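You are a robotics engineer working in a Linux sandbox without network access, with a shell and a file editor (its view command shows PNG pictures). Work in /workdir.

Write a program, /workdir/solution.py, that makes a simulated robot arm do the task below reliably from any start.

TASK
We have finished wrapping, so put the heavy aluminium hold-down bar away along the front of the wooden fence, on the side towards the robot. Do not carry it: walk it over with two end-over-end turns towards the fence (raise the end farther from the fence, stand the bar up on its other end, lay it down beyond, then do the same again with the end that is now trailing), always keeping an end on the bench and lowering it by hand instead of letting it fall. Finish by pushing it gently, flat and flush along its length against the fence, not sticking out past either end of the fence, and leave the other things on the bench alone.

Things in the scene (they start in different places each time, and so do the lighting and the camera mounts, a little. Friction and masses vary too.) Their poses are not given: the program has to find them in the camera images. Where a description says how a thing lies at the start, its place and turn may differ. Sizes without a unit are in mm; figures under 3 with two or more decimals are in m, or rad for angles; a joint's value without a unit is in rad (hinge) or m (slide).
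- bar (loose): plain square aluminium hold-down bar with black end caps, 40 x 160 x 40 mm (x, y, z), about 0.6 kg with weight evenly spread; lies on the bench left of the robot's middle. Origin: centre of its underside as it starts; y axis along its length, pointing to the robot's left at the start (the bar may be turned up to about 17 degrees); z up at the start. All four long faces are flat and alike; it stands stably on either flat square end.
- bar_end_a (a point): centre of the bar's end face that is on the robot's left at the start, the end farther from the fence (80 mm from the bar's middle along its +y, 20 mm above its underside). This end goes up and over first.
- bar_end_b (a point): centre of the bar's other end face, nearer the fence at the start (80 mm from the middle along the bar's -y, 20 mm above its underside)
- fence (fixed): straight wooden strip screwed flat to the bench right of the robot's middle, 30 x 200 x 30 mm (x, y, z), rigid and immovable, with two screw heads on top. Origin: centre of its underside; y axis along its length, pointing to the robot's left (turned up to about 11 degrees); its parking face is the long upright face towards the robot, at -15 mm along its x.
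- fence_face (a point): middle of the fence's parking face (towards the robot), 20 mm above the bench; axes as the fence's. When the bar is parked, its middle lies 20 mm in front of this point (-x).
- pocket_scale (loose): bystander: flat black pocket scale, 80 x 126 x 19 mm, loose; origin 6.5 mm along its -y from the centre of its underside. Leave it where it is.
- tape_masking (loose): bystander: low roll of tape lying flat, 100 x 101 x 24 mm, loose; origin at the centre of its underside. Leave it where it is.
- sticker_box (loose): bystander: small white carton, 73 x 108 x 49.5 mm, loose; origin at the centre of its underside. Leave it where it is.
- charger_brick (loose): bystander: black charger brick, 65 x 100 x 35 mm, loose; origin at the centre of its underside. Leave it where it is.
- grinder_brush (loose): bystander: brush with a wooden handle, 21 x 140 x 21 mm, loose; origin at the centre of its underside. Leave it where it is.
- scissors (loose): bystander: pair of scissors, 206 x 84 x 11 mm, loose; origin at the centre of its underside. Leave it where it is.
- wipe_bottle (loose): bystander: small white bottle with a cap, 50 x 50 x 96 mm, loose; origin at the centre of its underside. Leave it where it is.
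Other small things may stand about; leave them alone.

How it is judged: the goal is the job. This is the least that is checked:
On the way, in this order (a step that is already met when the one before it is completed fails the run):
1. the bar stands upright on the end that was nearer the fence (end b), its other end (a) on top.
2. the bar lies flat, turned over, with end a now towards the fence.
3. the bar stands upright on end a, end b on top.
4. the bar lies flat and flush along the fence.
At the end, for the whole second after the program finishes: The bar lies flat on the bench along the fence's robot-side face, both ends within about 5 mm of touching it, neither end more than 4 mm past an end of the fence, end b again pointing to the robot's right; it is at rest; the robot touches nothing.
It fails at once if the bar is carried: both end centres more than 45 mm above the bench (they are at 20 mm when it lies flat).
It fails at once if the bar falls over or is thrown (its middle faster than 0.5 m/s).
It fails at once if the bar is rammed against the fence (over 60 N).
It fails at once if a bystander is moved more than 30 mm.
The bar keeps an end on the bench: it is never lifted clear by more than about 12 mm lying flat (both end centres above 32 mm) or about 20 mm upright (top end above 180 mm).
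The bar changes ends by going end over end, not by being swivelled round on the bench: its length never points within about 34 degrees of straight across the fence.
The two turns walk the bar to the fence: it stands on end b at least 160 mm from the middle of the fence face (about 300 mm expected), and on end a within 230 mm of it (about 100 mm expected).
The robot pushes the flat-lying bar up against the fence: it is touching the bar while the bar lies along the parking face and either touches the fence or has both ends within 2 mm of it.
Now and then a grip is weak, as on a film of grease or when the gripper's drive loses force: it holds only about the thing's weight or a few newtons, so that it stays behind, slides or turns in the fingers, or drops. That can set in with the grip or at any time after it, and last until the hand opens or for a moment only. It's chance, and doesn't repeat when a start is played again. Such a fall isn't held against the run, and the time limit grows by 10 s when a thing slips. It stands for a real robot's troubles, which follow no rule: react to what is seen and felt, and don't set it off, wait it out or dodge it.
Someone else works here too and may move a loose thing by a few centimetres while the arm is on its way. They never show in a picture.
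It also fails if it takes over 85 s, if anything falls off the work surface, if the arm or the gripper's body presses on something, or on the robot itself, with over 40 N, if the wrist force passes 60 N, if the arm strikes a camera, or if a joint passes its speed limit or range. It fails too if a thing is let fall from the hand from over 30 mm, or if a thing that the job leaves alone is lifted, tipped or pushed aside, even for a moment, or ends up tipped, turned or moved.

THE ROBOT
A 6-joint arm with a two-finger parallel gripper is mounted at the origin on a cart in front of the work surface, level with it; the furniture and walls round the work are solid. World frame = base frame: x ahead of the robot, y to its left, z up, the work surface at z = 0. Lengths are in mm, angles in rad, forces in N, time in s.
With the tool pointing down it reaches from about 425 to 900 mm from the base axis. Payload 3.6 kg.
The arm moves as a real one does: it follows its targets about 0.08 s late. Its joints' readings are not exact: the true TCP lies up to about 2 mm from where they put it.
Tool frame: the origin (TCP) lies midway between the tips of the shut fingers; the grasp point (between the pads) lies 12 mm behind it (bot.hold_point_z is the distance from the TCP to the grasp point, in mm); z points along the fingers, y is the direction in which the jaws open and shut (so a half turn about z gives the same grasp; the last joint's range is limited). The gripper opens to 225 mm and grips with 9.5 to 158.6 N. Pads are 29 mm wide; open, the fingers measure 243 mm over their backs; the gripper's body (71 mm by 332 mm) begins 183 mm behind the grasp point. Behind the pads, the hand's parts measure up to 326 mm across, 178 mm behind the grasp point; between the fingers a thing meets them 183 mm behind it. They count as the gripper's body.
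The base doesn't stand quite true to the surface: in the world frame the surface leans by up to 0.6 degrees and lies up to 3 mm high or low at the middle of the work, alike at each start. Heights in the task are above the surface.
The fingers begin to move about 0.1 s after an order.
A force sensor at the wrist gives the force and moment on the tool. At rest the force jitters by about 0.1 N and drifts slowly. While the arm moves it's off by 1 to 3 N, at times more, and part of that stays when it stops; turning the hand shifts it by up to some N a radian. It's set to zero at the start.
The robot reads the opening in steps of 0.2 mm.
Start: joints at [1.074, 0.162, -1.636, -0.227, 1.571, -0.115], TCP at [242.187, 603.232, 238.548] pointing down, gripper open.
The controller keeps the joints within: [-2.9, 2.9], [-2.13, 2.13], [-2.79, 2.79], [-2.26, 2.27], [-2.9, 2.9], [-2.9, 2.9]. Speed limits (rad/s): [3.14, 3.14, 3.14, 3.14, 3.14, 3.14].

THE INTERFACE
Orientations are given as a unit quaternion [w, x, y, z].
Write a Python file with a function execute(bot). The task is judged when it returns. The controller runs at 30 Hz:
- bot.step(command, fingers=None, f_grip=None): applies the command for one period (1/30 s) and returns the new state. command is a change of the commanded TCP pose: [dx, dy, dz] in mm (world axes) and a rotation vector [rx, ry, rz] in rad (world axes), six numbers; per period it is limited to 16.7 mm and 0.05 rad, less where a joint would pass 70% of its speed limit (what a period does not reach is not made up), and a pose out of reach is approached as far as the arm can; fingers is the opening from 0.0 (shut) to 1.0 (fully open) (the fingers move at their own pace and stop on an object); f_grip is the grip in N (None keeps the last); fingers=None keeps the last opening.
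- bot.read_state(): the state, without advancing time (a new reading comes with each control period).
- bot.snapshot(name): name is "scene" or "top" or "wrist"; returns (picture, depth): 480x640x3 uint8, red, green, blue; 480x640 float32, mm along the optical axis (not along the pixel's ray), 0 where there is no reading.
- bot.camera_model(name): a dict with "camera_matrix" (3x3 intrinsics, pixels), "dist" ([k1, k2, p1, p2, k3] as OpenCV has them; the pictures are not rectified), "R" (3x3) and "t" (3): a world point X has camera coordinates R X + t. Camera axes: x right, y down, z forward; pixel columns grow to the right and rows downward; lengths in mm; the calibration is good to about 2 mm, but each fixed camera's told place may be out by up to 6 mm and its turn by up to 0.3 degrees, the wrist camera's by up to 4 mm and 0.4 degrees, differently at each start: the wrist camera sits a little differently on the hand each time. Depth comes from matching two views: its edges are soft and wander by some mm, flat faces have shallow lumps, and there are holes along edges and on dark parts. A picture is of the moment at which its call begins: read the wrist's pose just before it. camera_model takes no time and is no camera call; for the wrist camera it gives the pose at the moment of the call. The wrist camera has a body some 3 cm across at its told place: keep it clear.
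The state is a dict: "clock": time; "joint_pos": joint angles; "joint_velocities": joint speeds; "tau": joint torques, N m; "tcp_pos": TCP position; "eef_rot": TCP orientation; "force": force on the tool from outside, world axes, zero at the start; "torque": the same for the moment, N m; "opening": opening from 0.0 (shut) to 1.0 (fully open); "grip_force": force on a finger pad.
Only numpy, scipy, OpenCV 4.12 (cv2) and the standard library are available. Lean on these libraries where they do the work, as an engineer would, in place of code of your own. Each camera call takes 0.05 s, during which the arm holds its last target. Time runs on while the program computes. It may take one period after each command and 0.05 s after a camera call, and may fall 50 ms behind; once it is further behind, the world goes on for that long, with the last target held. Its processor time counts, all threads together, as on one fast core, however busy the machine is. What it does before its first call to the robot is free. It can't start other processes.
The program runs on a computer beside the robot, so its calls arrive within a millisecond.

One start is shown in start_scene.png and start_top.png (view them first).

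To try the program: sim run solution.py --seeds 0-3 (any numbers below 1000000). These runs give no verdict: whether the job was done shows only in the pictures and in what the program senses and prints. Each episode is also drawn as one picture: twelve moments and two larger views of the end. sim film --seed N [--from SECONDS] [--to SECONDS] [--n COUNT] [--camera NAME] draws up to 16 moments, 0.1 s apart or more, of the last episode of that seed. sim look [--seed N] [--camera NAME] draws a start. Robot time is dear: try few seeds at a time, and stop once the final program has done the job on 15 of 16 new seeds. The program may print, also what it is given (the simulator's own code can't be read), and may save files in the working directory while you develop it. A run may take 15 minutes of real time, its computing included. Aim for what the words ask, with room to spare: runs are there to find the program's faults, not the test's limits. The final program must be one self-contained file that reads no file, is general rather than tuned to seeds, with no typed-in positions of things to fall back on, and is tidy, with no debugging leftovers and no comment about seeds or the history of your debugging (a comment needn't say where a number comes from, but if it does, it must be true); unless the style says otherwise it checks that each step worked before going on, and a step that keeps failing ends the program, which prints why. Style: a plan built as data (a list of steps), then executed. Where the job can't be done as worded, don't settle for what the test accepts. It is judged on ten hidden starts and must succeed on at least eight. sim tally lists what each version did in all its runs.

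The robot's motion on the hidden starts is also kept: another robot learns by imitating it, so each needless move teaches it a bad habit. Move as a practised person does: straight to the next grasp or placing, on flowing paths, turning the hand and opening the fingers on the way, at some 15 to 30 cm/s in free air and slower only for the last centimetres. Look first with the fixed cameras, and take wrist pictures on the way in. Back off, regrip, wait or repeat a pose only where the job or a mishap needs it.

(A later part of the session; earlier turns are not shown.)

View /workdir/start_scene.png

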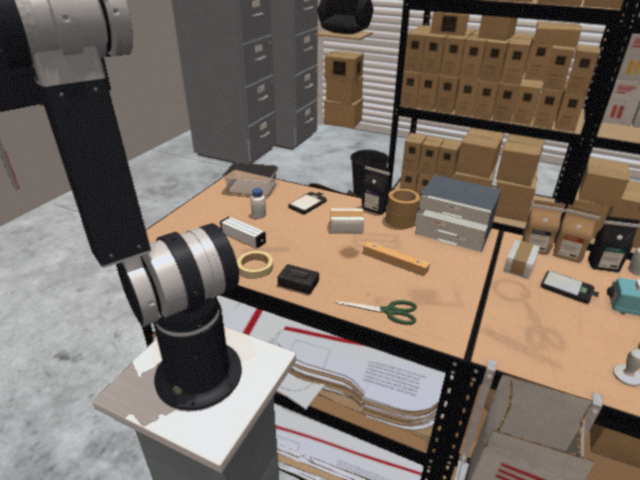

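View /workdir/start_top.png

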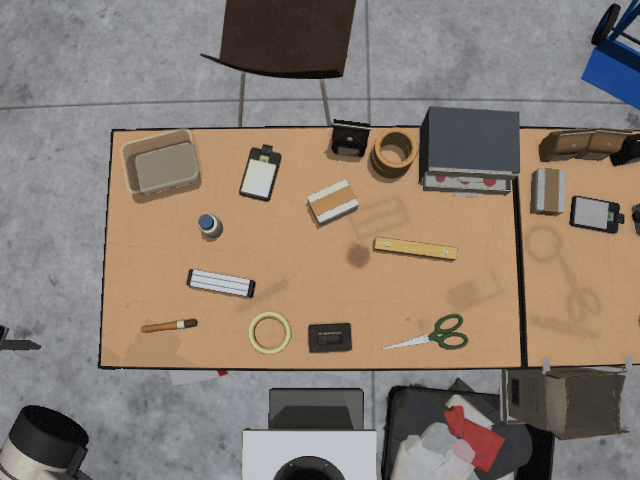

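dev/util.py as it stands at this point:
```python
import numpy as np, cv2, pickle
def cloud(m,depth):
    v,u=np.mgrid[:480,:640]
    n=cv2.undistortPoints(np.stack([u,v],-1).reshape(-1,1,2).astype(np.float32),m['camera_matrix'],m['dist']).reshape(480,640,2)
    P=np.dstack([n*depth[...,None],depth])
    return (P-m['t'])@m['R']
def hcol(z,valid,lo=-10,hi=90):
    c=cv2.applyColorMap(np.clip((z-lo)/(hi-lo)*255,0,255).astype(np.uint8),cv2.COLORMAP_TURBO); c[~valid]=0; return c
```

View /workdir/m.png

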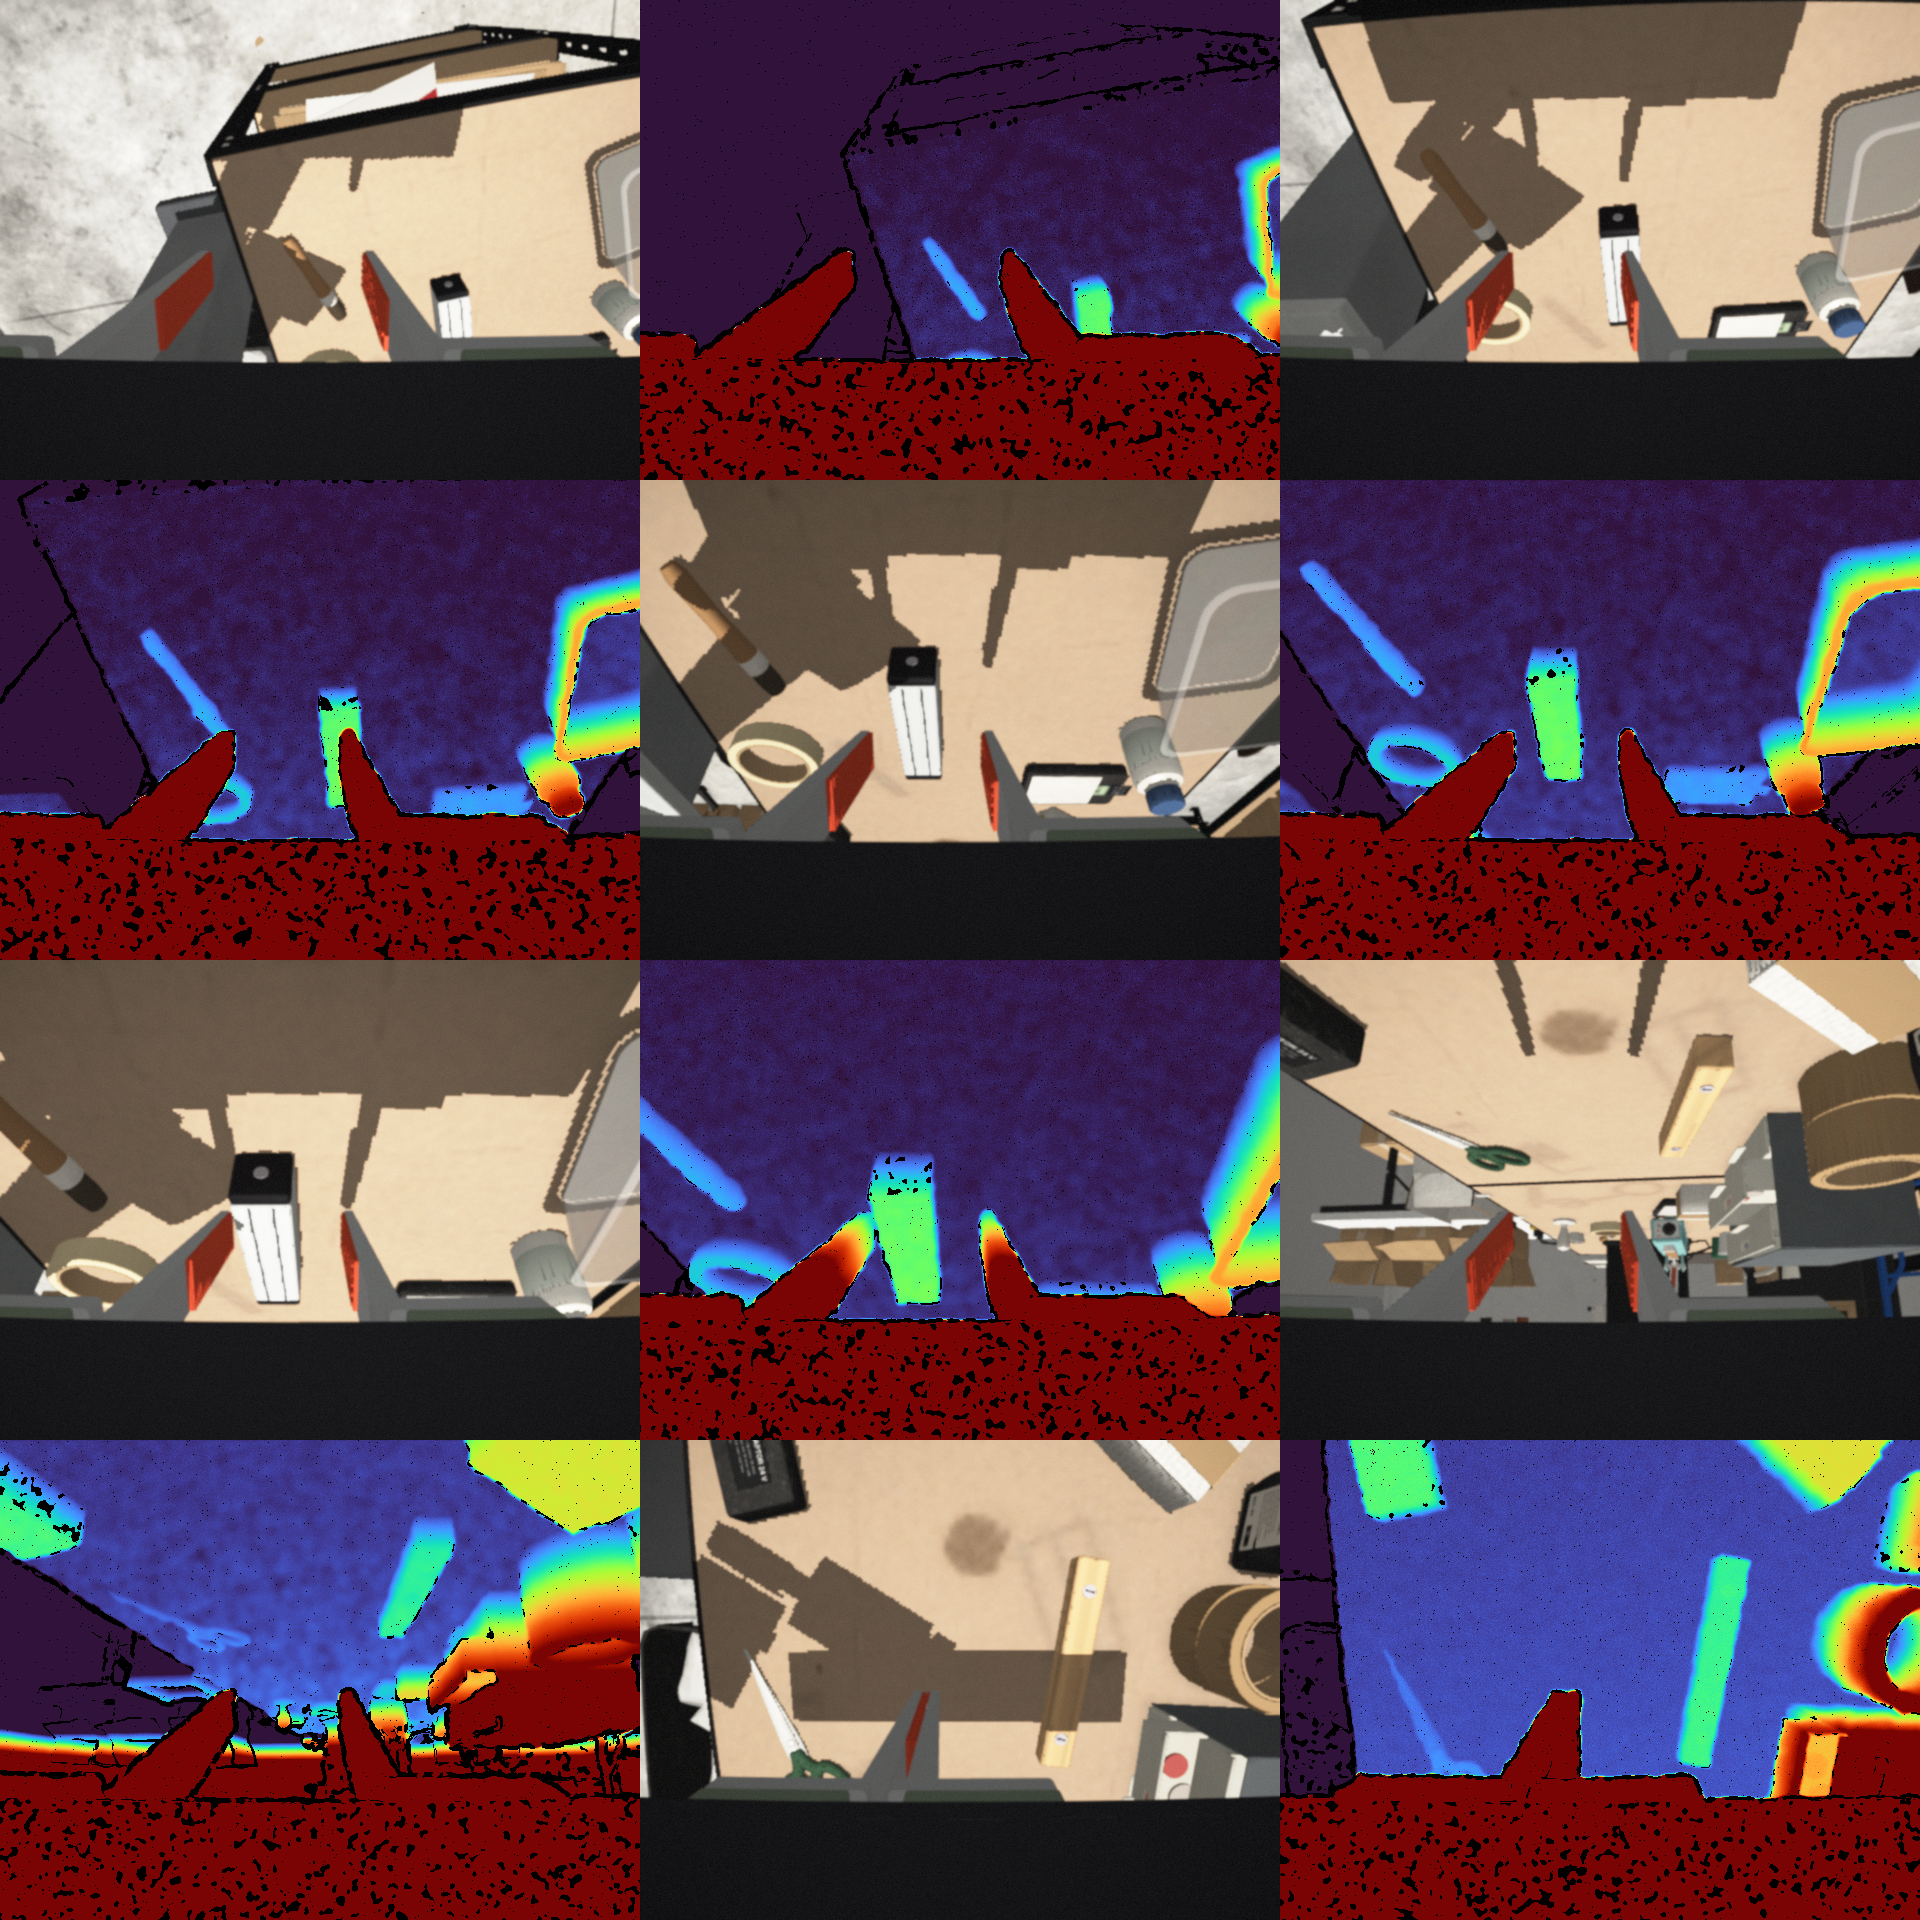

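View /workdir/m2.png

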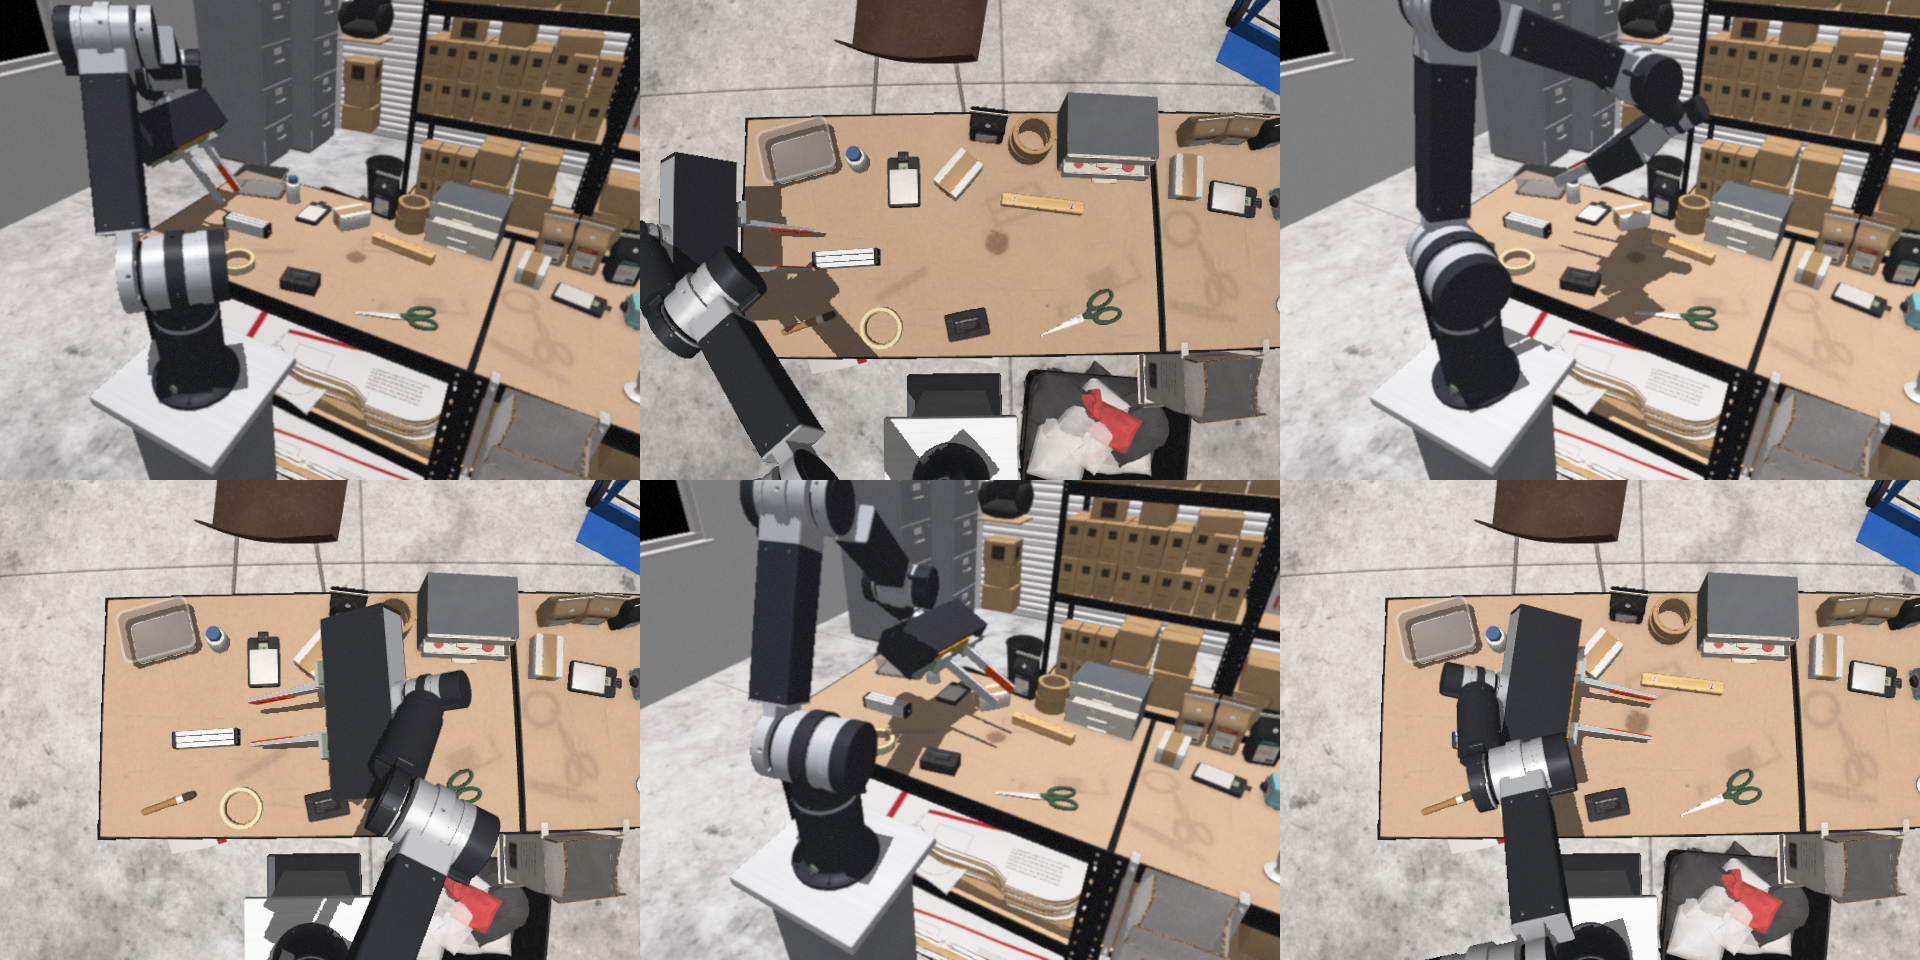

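```bash
cd /workdir; cat > dev/kin.py <<'E'
from util import *
from scipy.spatial.transform import Rotation as Ro
from scipy.optimize import least_squares
np.set_printoptions(suppress=True,linewidth=200,precision=3)
log,pics=pickle.load(open('data/ex.pkl','rb'))
q=np.array([s['joint_pos'] for s in log]);p=np.array([s['tcp_pos'] for s in log]);R=Ro.from_quat([s['eef_rot'] for s in log],scalar_first=True)
def fk(q,x,ax):
    Rm=Ro.identity(len(q));P=np.zeros((len(q),3))
    for j in range(6):
        P=P+Rm.apply(x[3*j:3*j+3]); Rm=Rm*Ro.from_rotvec(q[:,j:j+1]*ax[j])
    return P+Rm.apply(x[18:21]),Rm
import itertools
E=np.eye(3);best=[]
for a5 in (E[2],-E[2],E[0],-E[0]):
  for a6 in (E[1],-E[1],E[2],-E[2],E[0],-E[0]):
    for sg in (1,-1):
      ax=[E[2],sg*E[1],-sg*E[1],sg*E[1],a5,a6]
      _,Rm=fk(q,np.zeros(21),ax); D=Rm.inv()*R; best.append(((D*D.mean().inv()).magnitude().mean(),ax,D.mean()))
best.sort(key=lambda b:b[0]);print([b[0] for b in best[:4]],best[0][1],best[0][2].as_matrix())
ax=best[0][1]
r=least_squares(lambda x:np.r_[(fk(q,x,ax)[0]-p).ravel(),1e-4*x],np.zeros(21));print(r.x.reshape(7,3),np.abs(r.fun).max())
E
python3 dev/kin.py
```

```text
[np.float64(7.36303968271606e-16), np.float64(0.4790271368803893), np.float64(0.4909901985497307), np.float64(0.4942420572532649)] [array([0., 0., 1.]), array([0., 1., 0.]), array([-0., -1., -0.]), array([0., 1., 0.]), array([0., 0., 1.]), array([-0., -1., -0.])] [[-0. -1. -0.]
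 [ 0.  0. -1.]
 [ 1. -0.  0.]]
[[  -0.       0.     139.95 ]
 [   0.      18.698  139.95 ]
 [   0.      18.697  429.4  ]
 [  -0.      18.697  344.54 ]
 [  -0.      18.698  120.45 ]
 [   0.    -193.89   120.45 ]
 [  -0.    -193.89    -0.   ]] 0.04293999989148734
```

```bash
cd /workdir; cat > dev/kin2.py <<'E'
from util import *
from scipy.spatial.transform import Rotation as Ro
np.set_printoptions(suppress=True,linewidth=200,precision=3)
def ik(p,R):
    z=R[:,2]; w=p-387.78*z
    q1=np.arctan2(w[1],w[0])-np.arcsin(74.79/np.hypot(w[0],w[1]))
    r=np.array([np.cos(q1),np.sin(q1),0]);y=np.array([-r[1],r[0],0])
    q5=np.arccos(-z@y); a=np.cross(-y,z)/np.sin(q5)
    e=w-240.9*a; u,v=e@r,e[2]-279.9
    c=(u*u+v*v-429.4**2-344.54**2)/(2*429.4*344.54); el=np.arccos(c)
    q2=np.arctan2(u,v)-np.arctan2(344.54*np.sin(el),429.4+344.54*c)
    q4=np.arctan2(a@r,a[2])-q2-el
    q6=np.arctan2(-a@R[:,1],a@R[:,0])
    return np.array([q1,q2,-el,q4,q5,q6])
def plot(rows,fn='m.png',W=1800,H=220):
    out=[]
    for name,Y in rows:
        Y=np.asarray(Y,float).reshape(len(Y),-1); im=np.full((H,W,3),255,np.uint8); lo,hi=np.nanmin(Y),np.nanmax(Y)+1e-9
        f=lambda y:(H-8-(y-lo)/(hi-lo)*(H-16))
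        cv2.line(im,(0,int(f(0))),(W,int(f(0))),(180,180,180))
        for i in range(0,len(Y),30): x=int(i/len(Y)*W); cv2.line(im,(x,0),(x,H),(230,230,230)); cv2.putText(im,str(i),(x,H-2),0,.35,(0,0,0))
        for k in range(Y.shape[1]): cv2.polylines(im,[np.c_[np.arange(len(Y))/len(Y)*W,f(Y[:,k])].astype(np.int32)],False,[(0,0,255),(0,160,0),(255,0,0),(0,0,0),(200,0,200),(0,170,220)][k],1,cv2.LINE_AA)
        cv2.putText(im,f'{name} [{lo:.3g},{hi:.3g}]',(5,15),0,.5,(0,0,0)); im[-1]=0; out.append(im)
    cv2.imwrite(fn,np.vstack(out))
if __name__=='__main__':
    log,pics=pickle.load(open('data/ex.pkl','rb'))
    q=np.array([s['joint_pos'] for s in log])
    qm=np.array([ik(s['tcp_pos'],Ro.from_quat(s['eef_rot'],scalar_first=True).as_matrix()) for s in log]); print(np.abs(q-qm).max(0),q[100],qm[100])
    qc=np.array([ik(s['cp'],Ro.from_quat(s['cr']).as_matrix()) for s in log])
    rows=[]
    for j in range(5):
        idx=np.r_[75:106,114:200,210:280,292:336,346:430,458:490]
        d=np.gradient(qc[:,j])
        A=np.stack([qc[idx-k,j]-qc[idx,j] for k in range(1,7)]+[np.ones(len(idx))],1); b=qm[idx,j]-qc[idx,j]
        c=np.linalg.lstsq(A,b,rcond=None)[0]; print(j,c,(b-A@c).std()*1e3)
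        e=qm[:,j]-np.interp(np.arange(len(q))-2,np.arange(len(q)),qc[:,j])
        rows.append((f'q{j+1} err mrad (lag2), vel',np.c_[np.clip(e*1e3,-10,10),d*300]))
    plot(rows)
E
python3 dev/kin2.py
```

View /workdir/m.png

```text
[0. 0. 0. 0. 0. 0.] [ 0.673  0.622 -1.58  -0.172  1.026 -0.809] [ 0.673  0.622 -1.58  -0.172  1.026 -0.809]
0 [ 10.561 -14.065  15.88  -13.472   6.379  -0.971  -0.001] 2.2237659164560735
1 [ 4.335 -4.504  4.576 -3.442  1.457 -0.021  0.   ] 2.6130319707885996
2 [-1.945 -0.765  6.545 -8.678  6.323 -1.782  0.002] 3.482903832689376
3 [ 1.177 -0.02  -1.119  3.392 -3.289  1.236  0.001] 2.4835925463022432
4 [  5.427  -0.596  -8.494  16.47  -14.277   4.837   0.   ] 1.4822621127205289
```

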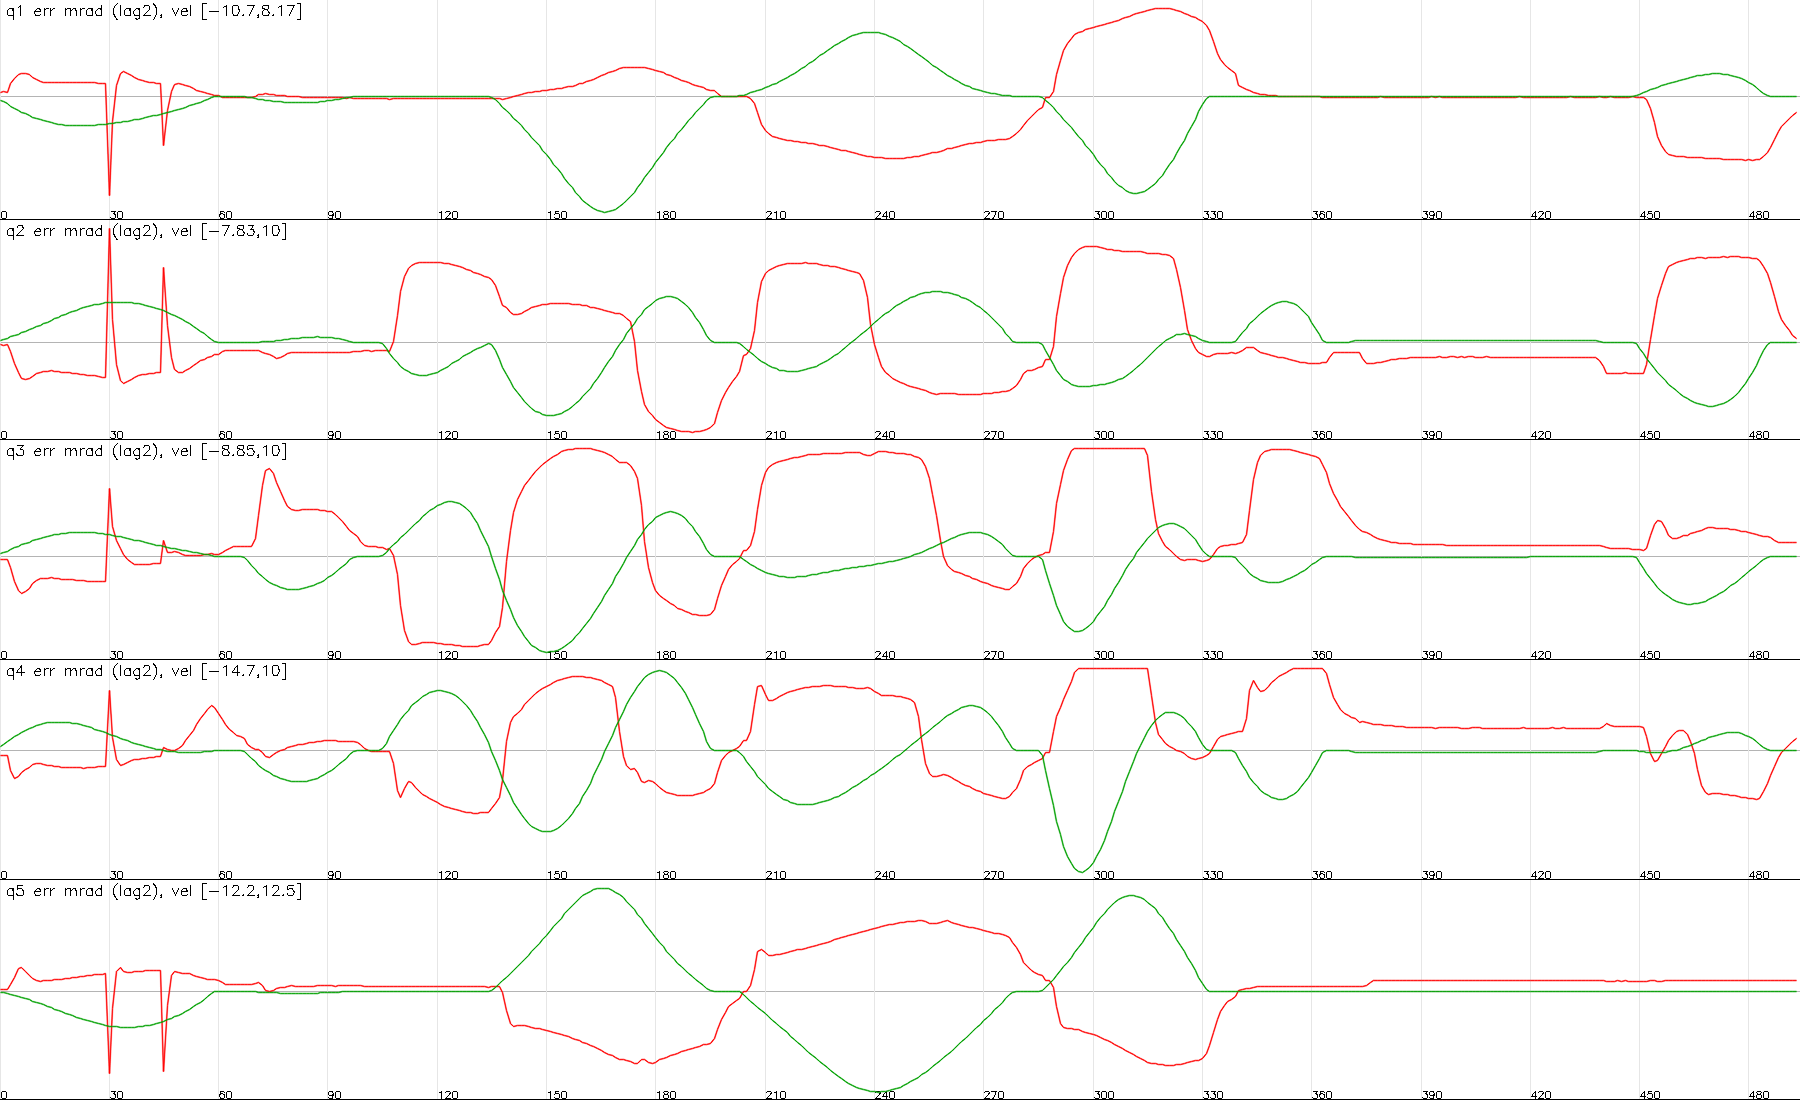

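```bash
cd /workdir; cat > dev/v5.py <<'E'
from util import *
from scipy.spatial.transform import Rotation as Ro
np.set_printoptions(suppress=True,linewidth=200,precision=1)
ims=[]
for i in range(10):
    d=pickle.load(open(f'data/s{i}.pkl','rb'))
    s=d['state'];R=Ro.from_quat(s['eef_rot'],scalar_first=True).as_matrix();m,im,de=d['wrist']
    P=((cloud(m,de)-s['tcp_pos'])@R)[de>0]
    P=P[(P[:,2]<25)&(P[:,2]>-200)&(abs(P[:,0])<40)]
    o=[]
    for sg in (-1,1):
        Q=P[(P[:,1]*sg>95)&(P[:,1]*sg<140)]
        mid=Q[(Q[:,2]>-110)&(Q[:,2]<-20)]
        inner=mid[abs(mid[:,0])<8]
        y=np.median(inner[:,1]); side=mid[((mid[:,1]-y)*sg>3)&((mid[:,1]-y)*sg<9)]
        tip=Q[(Q[:,2]>-40)&(Q[:,0]>0)]
        o+=[y,np.median(side[:,0]),np.percentile(tip[:,2],97)]
    print(i,np.array(o))
    if i<3:
        a=np.full((460,640,3),255,np.uint8)
        c=hcol(P[:,0][:,None],np.ones((len(P),1),bool),-25,25)[:,0]
        k=abs(P[:,1])<155
        a[((P[k,2]+200)*2).astype(int),(P[k,1]*2+320).astype(int)]=c[k]
        k=(P[:,1]<-95)&(P[:,1]>-140); a[((P[k,2]+200)*2).astype(int),(P[k,0]*2+320).astype(int)]=0
        a[400]=128;a[:,320]=128; ims.append(a)
cv2.imwrite('m.png',np.hstack(ims))
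E
python3 dev/v5.py
```

View /workdir/m.png

```text
0 [-112.4   11.9    0.4  113.1   12.5    4.1]
1 [-115.8   12.5    2.4  109.4   13.2    7.1]
2 [-112.5   11.4    3.2  112.9   11.9    6.8]
3 [-113.7   14.3    0.4  112.3   14.9    4.9]
4 [-112.3   15.3    1.   111.7   16.6    7.5]
5 [-112.3   17.7    3.1  113.2   17.1    9.7]
6 [-111.9   13.4    1.6  113.    14.6    6.6]
7 [-114.3   13.6    4.   111.    14.9    7.9]
8 [-114.4   13.8    2.6  111.2   13.5    5.2]
9 [-111.    15.1   -0.2  113.6   15.1    6.9]
```

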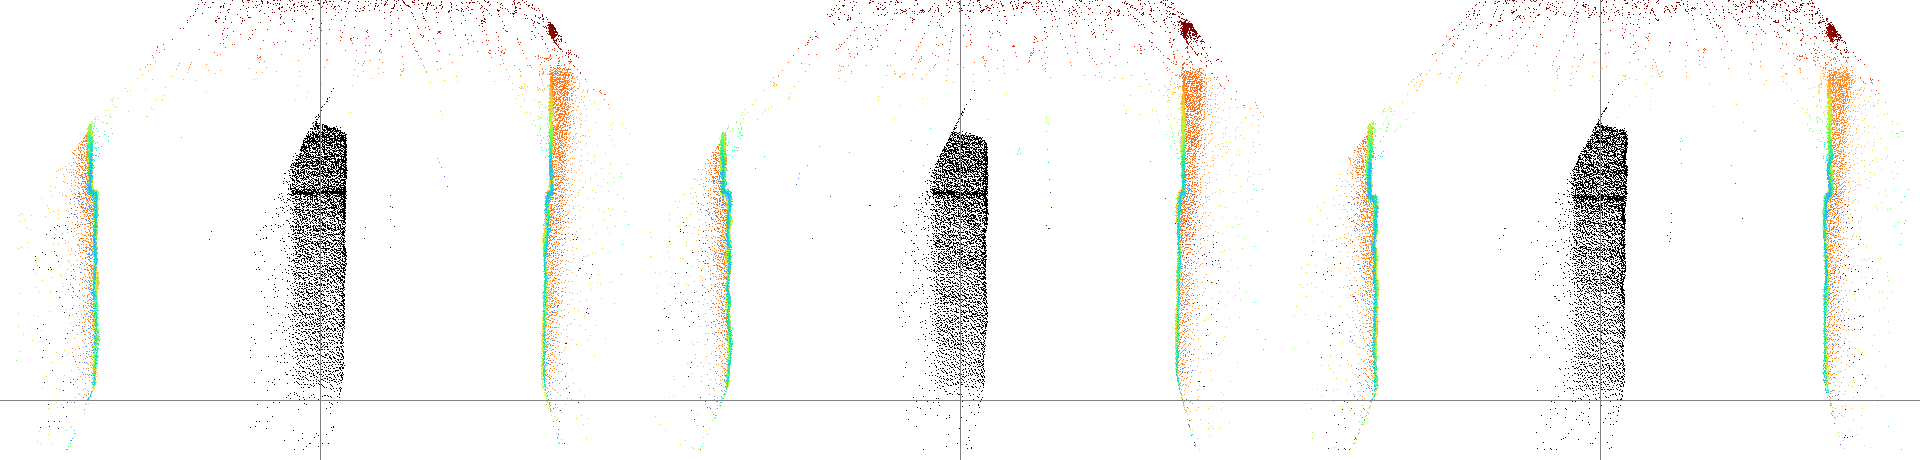

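```bash
cd /workdir; cat > solution.py <<'E'
"""Walk the hold-down bar end over end to the fence and push it flush.

The wrist cannot follow the bar through a half turn, so each turn is two quarter turns with a
regrip while the bar stands on its end. The grip is light: the bar can give in the fingers, and
so keeps its foot on the bench although the arm is stiff. Two turns cover 400 mm; what the way
to the fence is longer or shorter is made up by letting the foot slide.

Poses are arrays (x, y, z, yaw, pitch) in the bench frame (the world frame levelled to the
bench), with the orientation Rz(yaw) Rx(pitch). For the bar the point is its middle and the
pitch runs from 0 (flat) over pi/2 (upright) to pi (flat again) in each turn. For the hand the
point is the grasp point, the jaws lie along x, and a positive pitch leans it to the right.
"""
from collections import Counter, namedtuple

import cv2
import numpy as np
from scipy.interpolate import BPoly
from scipy.optimize import least_squares
from scipy.spatial.transform import Rotation

X, Y, Z, YAW, PITCH = range(5)
PERIOD = 1 / 30
UPRIGHT = np.pi / 2

# Half sizes and hand measures, mm.
BAR = np.array([20.0, 80.0, 20.0])
FENCE = np.array([15.0, 100.0, 15.0])
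STRIDE = 2 * (BAR[Y] + BAR[Z])
FULL_OPENING = 225.0
FINGER_WIDTH = 29.0
FINGER_THICKNESS = 9.0
TOOL_DOWN = np.array([[0.0, 1, 0], [1, 0, 0], [0, 0, -1]])

GRIP = 12.0              # N
WIDE = 80.0              # opening for coming down over the bar
NARROW = 56.0            # opening for letting go
GAP = 25.0               # left between bar and fence for the finger
HOLD_ALONG = 57.0        # grasp point from the bar's middle, towards the raised end
HOLD_ABOVE = 7.0         # and towards the face that is on top when the bar lies
RAISE_LEAN = np.radians([-45.0, 53.0])   # hand pitch at the start and end of standing the bar up
LOWER_LEAN = np.radians([-55.0, 17.0])   # and of laying it down
FREE_SPEED = 280.0       # mm/s
TURN_SPEED = 200.0
TURN_RADIUS = 210.0      # mm of path that a radian of hand rotation counts as
BUMP = 15.0              # N, an unexpected touch
MAX_TRIES = 3


class Mishap(Exception):
    """A step did not work; the bar has to be found again."""


# ---------------------------------------------------------------- geometry

def rotation(pose):
    cy, sy, cp, sp = np.cos(pose[YAW]), np.sin(pose[YAW]), np.cos(pose[PITCH]), np.sin(pose[PITCH])
    return np.array([[cy, -sy * cp, sy * sp], [sy, cy * cp, -cy * sp], [0, sp, cp]])


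def to_local(pose, points):
    return (points - pose[:3]) @ rotation(pose)


def from_local(pose, points):
    return np.asarray(points) @ rotation(pose).T + pose[:3]


def shifted(pose, across=0.0, along=0.0, up=0.0):
    """The pose moved along its own level axes: away from the robot, to the left, upwards."""
    c, s = np.cos(pose[YAW]), np.sin(pose[YAW])
    return pose + [c * across - s * along, s * across + c * along, up, 0, 0]


def box_distance(pose, half, points):
    d = np.abs(to_local(pose, points)) - half
    return np.linalg.norm(np.maximum(d, 0), axis=-1) + np.minimum(d.max(axis=-1), 0)


def ramp(value, start, end):
    u = np.clip((value - start) / (end - start), 0, 1)
    return u * u * (3 - 2 * u)


def pivot_offset(pose):
    """From the spot where the bar stands in mid-turn to its middle, when it rolls on its edges."""
    side = BAR[Z] if pose[PITCH] <= UPRIGHT else -BAR[Z]
    edge = shifted(np.r_[0, 0, 0, pose[3:]], along=side)
    return np.r_[from_local(edge, [0, BAR[Y], side]), 0, 0]


def stance_of(bar):
    """The bar's pose with its standing spot in place of its middle; z is the foot's height."""
    return bar - pivot_offset(bar)


def bar_at(stance):
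    return stance + pivot_offset(stance)


def hold_on(bar):
    """The hand pose for taking the flat bar to raise it, or the upright bar to lower it."""
    if bar[PITCH] < UPRIGHT / 2:
        return np.r_[from_local(bar, [0, HOLD_ALONG, HOLD_ABOVE]), bar[YAW], RAISE_LEAN[0]]
    return np.r_[from_local(bar, [0, HOLD_ALONG, -HOLD_ABOVE]), bar[YAW], LOWER_LEAN[0]]


def curve(*controls):
    """A Bezier curve of poses."""
    return BPoly(np.array(controls)[:, None, :], [0, 1])(np.linspace(0, 1, 80))


def timed(path, speed=FREE_SPEED, accel=700.0, brake=500.0):
    """Resample a path to one row per control period, from rest to rest."""
    d = np.diff(path[:, :5], axis=0)
    steps = np.maximum(np.linalg.norm(d[:, :3], axis=1), TURN_RADIUS * np.linalg.norm(d[:, 3:], axis=1))
    s = np.r_[0, np.cumsum(steps + 1e-6)]
    fine = s[-1] * ramp(np.linspace(0, 1, 200), 0, 1)
    mid = (fine[1:] + fine[:-1]) / 2
    v = np.minimum(speed, np.sqrt(2 * np.minimum(accel * mid, brake * (s[-1] - mid))))
    t = np.r_[0, np.cumsum(np.diff(fine) / v)]
    at = np.interp(np.linspace(0, t[-1], int(t[-1] / PERIOD) + 2)[1:], t, fine)
    return np.column_stack([np.interp(at, s, column) for column in path.T])


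def quarter_turn(bar, hand, goal, count=40):
    """Rows of (hand pose, bar pose) that take the held bar to the stance `goal`.

    The hand turns a little more than the bar when raising and less when lowering; friction in
    the pads then presses the foot down. Near the upright the foot does not slide.
    """
    start = stance_of(bar)
    grasp = to_local(bar, hand[:3])
    raising = goal[PITCH] < np.pi - 0.1
    lean = RAISE_LEAN[1] if raising else LOWER_LEAN[1]
    give = (lean - hand[PITCH]) - (goal[PITCH] - start[PITCH])
    rows = []
    for u in np.linspace(0, 1, count):
        share = ramp(u, 0.0, 0.8) if raising else ramp(u, 0.12, 1.0)
        stance = start + share * (goal - start)
        stance[Z] = start[Z]
        stance[PITCH] = start[PITCH] + u * (goal[PITCH] - start[PITCH])
        pose = bar_at(stance)
        pitch = hand[PITCH] + stance[PITCH] - start[PITCH] + share * give
        yaw = hand[YAW] + stance[YAW] - start[YAW]
        rows.append(np.r_[from_local(pose, grasp), yaw, pitch, pose])
    return np.array(rows)


# ---------------------------------------------------------------- the arm

class Arm:
    """Moves the hand in the bench frame."""

    def __init__(self, bot):
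        self.bot = bot
        self.state = bot.read_state()
        self.bench_axes, self.bench_origin = np.eye(3), np.zeros(3)
        self.sent = self.tool()
        self.target = self.pose()
        self.tare = np.zeros(3)

    def tool(self):
        """Measured TCP position and axes in the world frame."""
        return self.state["tcp_pos"], Rotation.from_quat(self.state["eef_rot"], scalar_first=True).as_matrix()

    def pose(self):
        tcp, axes = self.tool()
        point = (tcp - self.bot.hold_point_z * axes[:, 2] - self.bench_origin) @ self.bench_axes
        yaw, _, pitch = Rotation.from_matrix(self.bench_axes.T @ axes @ TOOL_DOWN).as_euler("ZYX")
        return np.r_[point, yaw, pitch]

    def level(self, slope, height):
        """Set the bench frame from the bench's plane z = slope . (x, y) + height."""
        self.bench_axes = Rotation.from_rotvec([slope[1], -slope[0], 0]).as_matrix()
        self.bench_origin = np.array([0, 0, height])
        self.target = self.pose()

    def shift_bench(self, rise):
        self.bench_origin[Z] += rise
        self.target[Z] -= rise

    @property
    def opening(self):
        return self.state["opening"] * FULL_OPENING

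    @property
    def force(self):
        return self.state["force"] - self.tare

    def zero_force(self):
        self.tare = self.state["force"].copy()

    def step(self, pose, opening=None):
        axes = self.bench_axes @ rotation(pose) @ TOOL_DOWN
        tcp = self.bench_axes @ pose[:3] + self.bench_origin + self.bot.hold_point_z * axes[:, 2]
        move = tcp - self.sent[0]
        turn = Rotation.from_matrix(axes @ self.sent[1].T).as_rotvec()
        share = 1 / max(1, np.linalg.norm(move) / 16.0, np.linalg.norm(turn) / 0.049)
        move, turn = share * move, share * turn
        fingers = None if opening is None else opening / FULL_OPENING
        self.state = self.bot.step(np.r_[move, turn], fingers, GRIP)
        self.sent = self.sent[0] + move, Rotation.from_rotvec(turn).as_matrix() @ self.sent[1]
        self.target = np.array(pose, float)

    def hold(self, periods):
        for _ in range(periods):
            self.step(self.target)

    def follow(self, poses, opening=None):
        """Follow timed poses in free air."""
        for pose in poses:
            self.step(pose, opening)
            if np.linalg.norm(self.force) > BUMP:
                self.step(self.pose())
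                raise Mishap("the hand bumped into something")

    def close(self):
        """Shut the fingers on the bar."""
        for _ in range(40):
            before = self.opening
            self.step(self.target, 0.0)
            if self.opening < 2 * BAR[X] + 3 and abs(self.opening - before) < 0.3:
                break
        if abs(self.opening - 2 * BAR[X]) > 3:
            raise Mishap(f"the fingers stopped at {self.opening:.0f} mm, not on the bar")

    def let_go(self, opening=NARROW):
        for _ in range(20):
            self.step(self.target, opening)
            if self.opening > min(opening - 2, 2 * BAR[X] + 7):
                break


# ---------------------------------------------------------------- seeing

View = namedtuple("View", "points valid eye")


def fit_plane(points, start=0.0):
    """(slope x, slope y, height) of the dominant near-level plane."""
    design = np.c_[points[:, :2], np.ones(len(points))]
    plane = np.array([0, 0, start])
    for band in (14, 7, 4):
        near = np.abs(points[:, Z] - design @ plane) < band
        if near.sum() < 100:
            return None
        plane = np.linalg.lstsq(design[near], points[near, Z], rcond=None)[0]
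    return plane


def in_reach(points):
    return (points[..., X] > 340) & (points[..., X] < 900) & (np.abs(points[..., Y]) < 520)


class Cameras:
    """Turns depth pictures into points in the bench frame."""

    STRIDES = {"top": 1, "scene": 1, "wrist": 2}

    def __init__(self, bot, arm):
        self.bot, self.arm = bot, arm
        self.rays = {}
        self.wrist_error = np.zeros(3)

    def capture(self, name):
        """World points, their validity and the camera's place."""
        self.arm.state = self.bot.read_state()
        model = self.bot.camera_model(name)
        stride = self.STRIDES[name]
        depth = self.bot.snapshot(name)[1]
        if name not in self.rays:
            v, u = np.mgrid[:depth.shape[0]:stride, :depth.shape[1]:stride].astype(np.float32)
            flat = cv2.undistortPoints(np.dstack([u, v]).reshape(-1, 1, 2), model["camera_matrix"], model["dist"])
            self.rays[name] = np.dstack([flat.reshape(*u.shape, 2), np.ones_like(u)])
        depth = depth[::stride, ::stride]
        eye = -model["t"] @ model["R"]
        if name == "wrist":
            eye = eye - self.arm.tool()[1] @ self.wrist_error
        return cv2.transform(self.rays[name] * depth[..., None], np.c_[model["R"].T, eye]), depth > 0, eye

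    def calibrate(self):
        """Find the wrist camera's mounting error from where it sees the open fingers."""
        points, valid, _ = self.capture("wrist")
        tcp, axes = self.arm.tool()
        seen = (points[valid] - tcp) @ axes
        seen = seen[(seen[:, Z] > -100) & (seen[:, Z] < -20) & (np.abs(seen[:, X]) < 30)]
        errors = []
        for side in (-1, 1):
            finger = seen[np.abs(side * seen[:, Y] - self.arm.opening / 2) < 20]
            pad = np.median(finger[np.abs(finger[:, X]) < 8, Y])
            flank = np.median(finger[np.abs(side * (finger[:, Y] - pad) - 6) < 3, X])
            errors.append([flank - FINGER_WIDTH / 2, pad, 0])
        self.wrist_error = np.clip(np.nan_to_num(np.mean(errors, axis=0)), -5, 5)

    def view(self, name, level=False):
        """A view without the hand in it, its heights taken from the bench as seen in it."""
        arm = self.arm
        points, valid, eye = self.capture(name)
        if level:
            plane = fit_plane(points[::3, ::3][(valid & in_reach(points))[::3, ::3]])
            arm.level(plane[:2], plane[2])
        frame = np.c_[arm.bench_axes.T, -arm.bench_origin @ arm.bench_axes]
        points, eye = cv2.transform(points, frame), frame @ np.r_[eye, 1]

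        hand = arm.pose()
        axes = rotation(hand)
        local = cv2.transform(points, np.c_[axes.T, -hand[:3] @ axes])
        across, along, back = np.abs(local[..., X]), np.abs(local[..., Y]), local[..., Z]
        fingers = (np.abs(across - arm.opening / 2 - 9) < 8) & (along < 20) & (back > -14)
        body = (across < 200) & (along < 90) & (back > 150)
        own = cv2.dilate(((fingers | body) & valid).astype(np.uint8), np.ones((5, 5), np.uint8))
        valid = valid & (own == 0) & in_reach(points)

        bench = points[::3, ::3][valid[::3, ::3]]
        if name == "wrist":
            bench = bench[np.linalg.norm(bench[:, :2] - hand[:2], axis=1) < 260]
        plane = fit_plane(bench)
        if plane is not None:
            points[..., Z] -= points[..., :2] @ plane[:2] + plane[2]
            rise = hand[:2] @ plane[:2] + plane[2]
            eye[Z] -= rise
            if name == "wrist":
                arm.shift_bench(rise)
        return View(points, valid, eye)


def thin(points, count):
    return points[::max(1, len(points) // count)].astype(float)


def blobs(view, height, least=60):
    """The point sets of the separate things that are higher than `height`."""
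    mask = (view.valid & (view.points[..., Z] > height)).astype(np.uint8)
    count, labels, stats, _ = cv2.connectedComponentsWithStats(mask)
    points, labels = view.points[mask > 0], labels[mask > 0]
    return [points[labels == k] for k in range(1, count) if stats[k, cv2.CC_STAT_AREA] >= least]


def fit_box(view, guess, half, free, reach=12.0, ignore=None):
    """Fit the coordinates `free` of a box's pose; None if the view does not bear the box out.

    Points on the thing must lie on the box, and rays that end on the bench must miss it.
    """
    radius = np.linalg.norm(half) + reach
    nearby = view.valid & (np.abs(view.points[..., X] - guess[X]) < radius + 100) \
        & (np.abs(view.points[..., Y] - guess[Y]) < radius + 250)
    points = view.points[nearby]
    solid = thin(points[points[:, Z] > 12], 4000)
    solid = solid[box_distance(guess, half, solid) < reach]
    if ignore is not None:
        solid = solid[box_distance(ignore, FENCE, solid) > 4]
    solid = thin(solid, 500)
    if len(solid) < 40:
        return None
    empty = np.empty((0, 3))
    if PITCH not in free and abs(np.sin(guess[PITCH])) < 0.5:
        floor = thin(points[points[:, Z] < 8], 12000)
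        empty = np.vstack([floor + (view.eye - floor) * ((h - floor[:, Z:]) / (view.eye[Z] - floor[:, Z:]))
                           for h in (half[Z], 2 * half[Z] - 3)])
        empty = thin(empty[box_distance(guess, half, empty) < reach], 1000)
    scale = np.array([1, 1, 1, 0.01, 0.01])[free]

    def pose_of(change):
        pose = guess.copy()
        pose[free] += change * scale
        return pose

    def residuals(change):
        pose = pose_of(change)
        local = to_local(pose, empty)
        inside = np.maximum((half[:2] - np.abs(local[:, :2])).min(axis=1), 0)
        return np.r_[box_distance(pose, half, solid), inside, 0.05 * change]

    fit = least_squares(residuals, np.zeros(len(free)), loss="soft_l1", f_scale=2.0, ftol=1e-3, max_nfev=15)
    if np.mean(np.abs(fit.fun[:len(solid)]) < 5) < 0.75:
        return None
    return pose_of(fit.x)


def find_lying(view, half):
    """The pose of the lying box of this size, or None."""
    best, least = None, 3.0
    for points in blobs(view, 1.2 * half[Z]):
        centre, size, angle = cv2.minAreaRect(points[:, :2])
        if size[0] > size[1]:
            size, angle = size[::-1], angle + 90
        top = np.percentile(points[:, Z], 70)
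        mismatch = np.linalg.norm((np.r_[size, top] - 2 * half - [4, 4, 0]) / [7, 12, 4])
        if mismatch < least:
            best, least = np.r_[centre, half[Z], np.radians((angle + 90) % 180 - 90), 0], mismatch
    return None if best is None else fit_box(view, best, half, [X, Y, YAW])


# ---------------------------------------------------------------- the job

class Job:
    def __init__(self, bot):
        self.arm = Arm(bot)
        self.cameras = Cameras(bot, self.arm)
        self.bar = self.fence = None

    def survey(self):
        self.cameras.calibrate()
        view = self.cameras.view("top", level=True)
        self.bar, self.fence = find_lying(view, BAR), find_lying(view, FENCE)
        print("bar", self.bar, "fence", self.fence, self.cameras.wrist_error)

    def parking(self, gap):
        """The bar's pose in front of the fence."""
        return shifted(self.fence, across=-(FENCE[X] + gap + BAR[X]), up=BAR[Z] - FENCE[Z])

    def goal(self, quarter):
        second = shifted(self.parking(GAP), along=STRIDE / 2, up=-BAR[Z])
        here = stance_of(self.bar)
        here[Z] = 0
        if quarter == 0:
            short = STRIDE - to_local(second, here[:3])[Y]
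            return np.r_[shifted(here, along=max(short, 0))[:4], UPRIGHT]
        if quarter == 1:
            return np.r_[shifted(second, along=STRIDE)[:4], np.pi]
        return np.r_[(here if quarter == 2 else second)[:4], UPRIGHT * (quarter - 1)]

    def see_held(self):
        view = self.cameras.view("wrist")
        hand = self.arm.pose()
        guess = self.bar.copy()
        guess[YAW] = hand[YAW]
        guess = shifted(guess, across=-to_local(hand, guess[:3])[X])
        bar = fit_box(view, guess, BAR, [X, Y, Z, PITCH], reach=25.0, ignore=self.fence)
        if bar is None:
            raise Mishap("the bar is not where it should be in the hand")
        bar = shifted(bar, across=-to_local(hand, bar[:3])[X])
        print(f"{self.arm.state['clock']:.2f} held", bar - self.bar, "stance", stance_of(bar), "grasp", to_local(bar, hand[:3]), self.arm.bench_origin)
        self.bar = bar
        fence = fit_box(view, self.fence, FENCE, [X, Y, YAW])
        print("   fence", fence)

    def take_flat(self, quarter):
        arm = self.arm
        self.bar[PITCH] = 0
        goal = hold_on(self.bar)
        back = rotation(goal)[:, 2]
        if quarter == 0:
            path = curve(arm.target, goal + np.r_[200 * back, 0, 0], goal + np.r_[120 * back, 0, 0], goal)
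            path[:, 3:] = arm.target[3:] + ramp(np.linspace(0, 1, len(path)), -0.3, 0.6)[:, None] * (goal - arm.target)[3:]
            path[:, 3:] += (arm.target - path[0])[3:] * (1 - np.linspace(0, 1, len(path))[:, None]) ** 3
            poses = timed(path, brake=300)
            split = np.argmax(np.linalg.norm(poses[:, :3] - goal[:3], axis=1) < 100)
            arm.follow(poses[:split], WIDE)
            view = self.cameras.view("wrist")
            bar = fit_box(view, self.bar, BAR, [X, Y, YAW], reach=50.0)
            print(arm.state["clock"], "seen", bar, bar - self.bar)
            self.bar = bar
            rest = poses[split:]
            arm.follow(rest + ramp(np.linspace(0, 1, len(rest)), 0, 0.6)[:, None] * (hold_on(bar) - goal))
        else:
            arm.follow(timed(curve(arm.target, shifted(arm.target, up=50), shifted(goal, up=50), goal)), NARROW + 10)
        arm.hold(1)
        arm.zero_force()
        arm.close()
        self.see_held()

    def regrip(self, quarter):
        arm = self.arm
        self.bar = bar_at(np.r_[stance_of(self.bar)[:2], 0, self.bar[YAW], UPRIGHT])
        arm.follow(timed(curve(arm.target, hold_on(self.bar)), accel=900, brake=900), NARROW + 10)
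        arm.hold(1)
        arm.zero_force()
        arm.close()
        self.see_held()

    def turn(self, quarter):
        arm = self.arm
        rows = timed(quarter_turn(self.bar, arm.target, self.goal(quarter)), TURN_SPEED, 400, 250)
        for row in rows:
            arm.step(row[:5])
            self.bar = row[5:].copy()
            if np.linalg.norm(arm.force) > 40:
                raise Mishap("force")
        arm.hold(5)
        self.see_held()
        arm.let_go()


def execute(bot):
    np.set_printoptions(suppress=True, precision=2, linewidth=200)
    job = Job(bot)
    job.survey()
    for quarter in range(4):
        (job.regrip if quarter % 2 else job.take_flat)(quarter)
        job.turn(quarter)
E
cat > dev/wrap.py <<'E'

# ---- development logging
import pickle as _pk, traceback as _tb
_execute = execute
class _Spy:
    def __init__(s, bot): s.b=bot; s.log=[]; s.pics=[]; s.hold_point_z=bot.hold_point_z; s.last=None
    def read_state(s): return s.b.read_state()
    def camera_model(s,n): s.last=s.b.camera_model(n); return s.last
    def snapshot(s,n):
        st=s.b.read_state(); r=s.b.snapshot(n); s.pics.append((n,st,s.last,r[0],r[1],len(s.log))); return r
    def step(s,c,f=None,g=None):
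        st=s.b.step(c,f,g); s.log.append(dict(st,cmd=np.array(c),f=f,g=g)); return st
def execute(bot):
    np.set_printoptions(suppress=True, precision=2, linewidth=200)
    spy=_Spy(bot); s0=bot.read_state(); k='%d'%(abs(bot.camera_model('top')['t'][0])*1000)
    try: _execute(spy)
    except Exception: print(_tb.format_exc())
    print('log',k,'t=%.1f'%bot.read_state()['clock'])
    for n in ('top',): spy.camera_model(n); spy.snapshot(n)
    _pk.dump((s0,spy.log,spy.pics),open(f'/workdir/data/run_{k}.pkl','wb'))
E
cat > dev/run.sh <<'E'
cd /workdir; cat ${2:-solution.py} dev/wrap.py > dev/try.py; sim run dev/try.py --seeds $1
E
cat > dev/off.py <<'E'
import sys; sys.path.insert(0,'/workdir')
from util import *
import solution as S, time
np.set_printoptions(suppress=True, precision=2, linewidth=200)
class Fake:
    hold_point_z=11.5
    def __init__(s,d): s.d=d
    def read_state(s): return s.d['state']
    def camera_model(s,n): return s.d[n][0]
    def snapshot(s,n): return s.d[n][1:]
if __name__=='__main__':
  for i in range(10):
    j=S.Job(Fake(pickle.load(open(f'data/s{i}.pkl','rb')))); t=time.process_time(); j.survey(); print(time.process_time()-t)
  log,pics=pickle.load(open('data/ex.pkl','rb'))
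  d=pickle.load(open(f'data/s3.pkl','rb')); j=S.Job(Fake(d)); j.survey()
  for n,s,m,im,de in pics:
    d['state']=s; d[n]=(m,im,de); t=time.process_time(); v=j.cameras.view(n);t1=time.process_time()
    b=S.fit_box(v,j.bar,S.BAR,[0,1,3],50.);t2=time.process_time()
    print(n,b,S.fit_box(v,j.fence,S.FENCE,[0,1,3]),j.arm.bench_origin,'%.3f %.3f'%(t1-t,t2-t1))
E
OMP_NUM_THREADS=1 OPENBLAS_NUM_THREADS=1 python3 dev/off.py
```

```text
Traceback (most recent call last):
  File "/workdir/dev/off.py", line 13, in <module>
    j=S.Job(Fake(pickle.load(open(f'data/s{i}.pkl','rb')))); t=time.process_time(); j.survey(); print(time.process_time()-t)
                                                                                    ~~~~~~~~^^
  File "/workdir/solution.py", line 405, in survey
    self.bar, self.fence = find_lying(view, BAR), find_lying(view, FENCE)
                           ~~~~~~~~~~^^^^^^^^^^^
  File "/workdir/solution.py", line 384, in find_lying
    centre, size, angle = cv2.minAreaRect(points[:, :2])
                          ~~~~~~~~~~~~~~~^^^^^^^^^^^^^^^
cv2.error: OpenCV(4.12.0) /io/opencv/modules/imgproc/src/convhull.cpp:143: error: (-215:Assertion failed) total >= 0 && (depth == CV_32F || depth == CV_32S) in function 'convexHull'
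```

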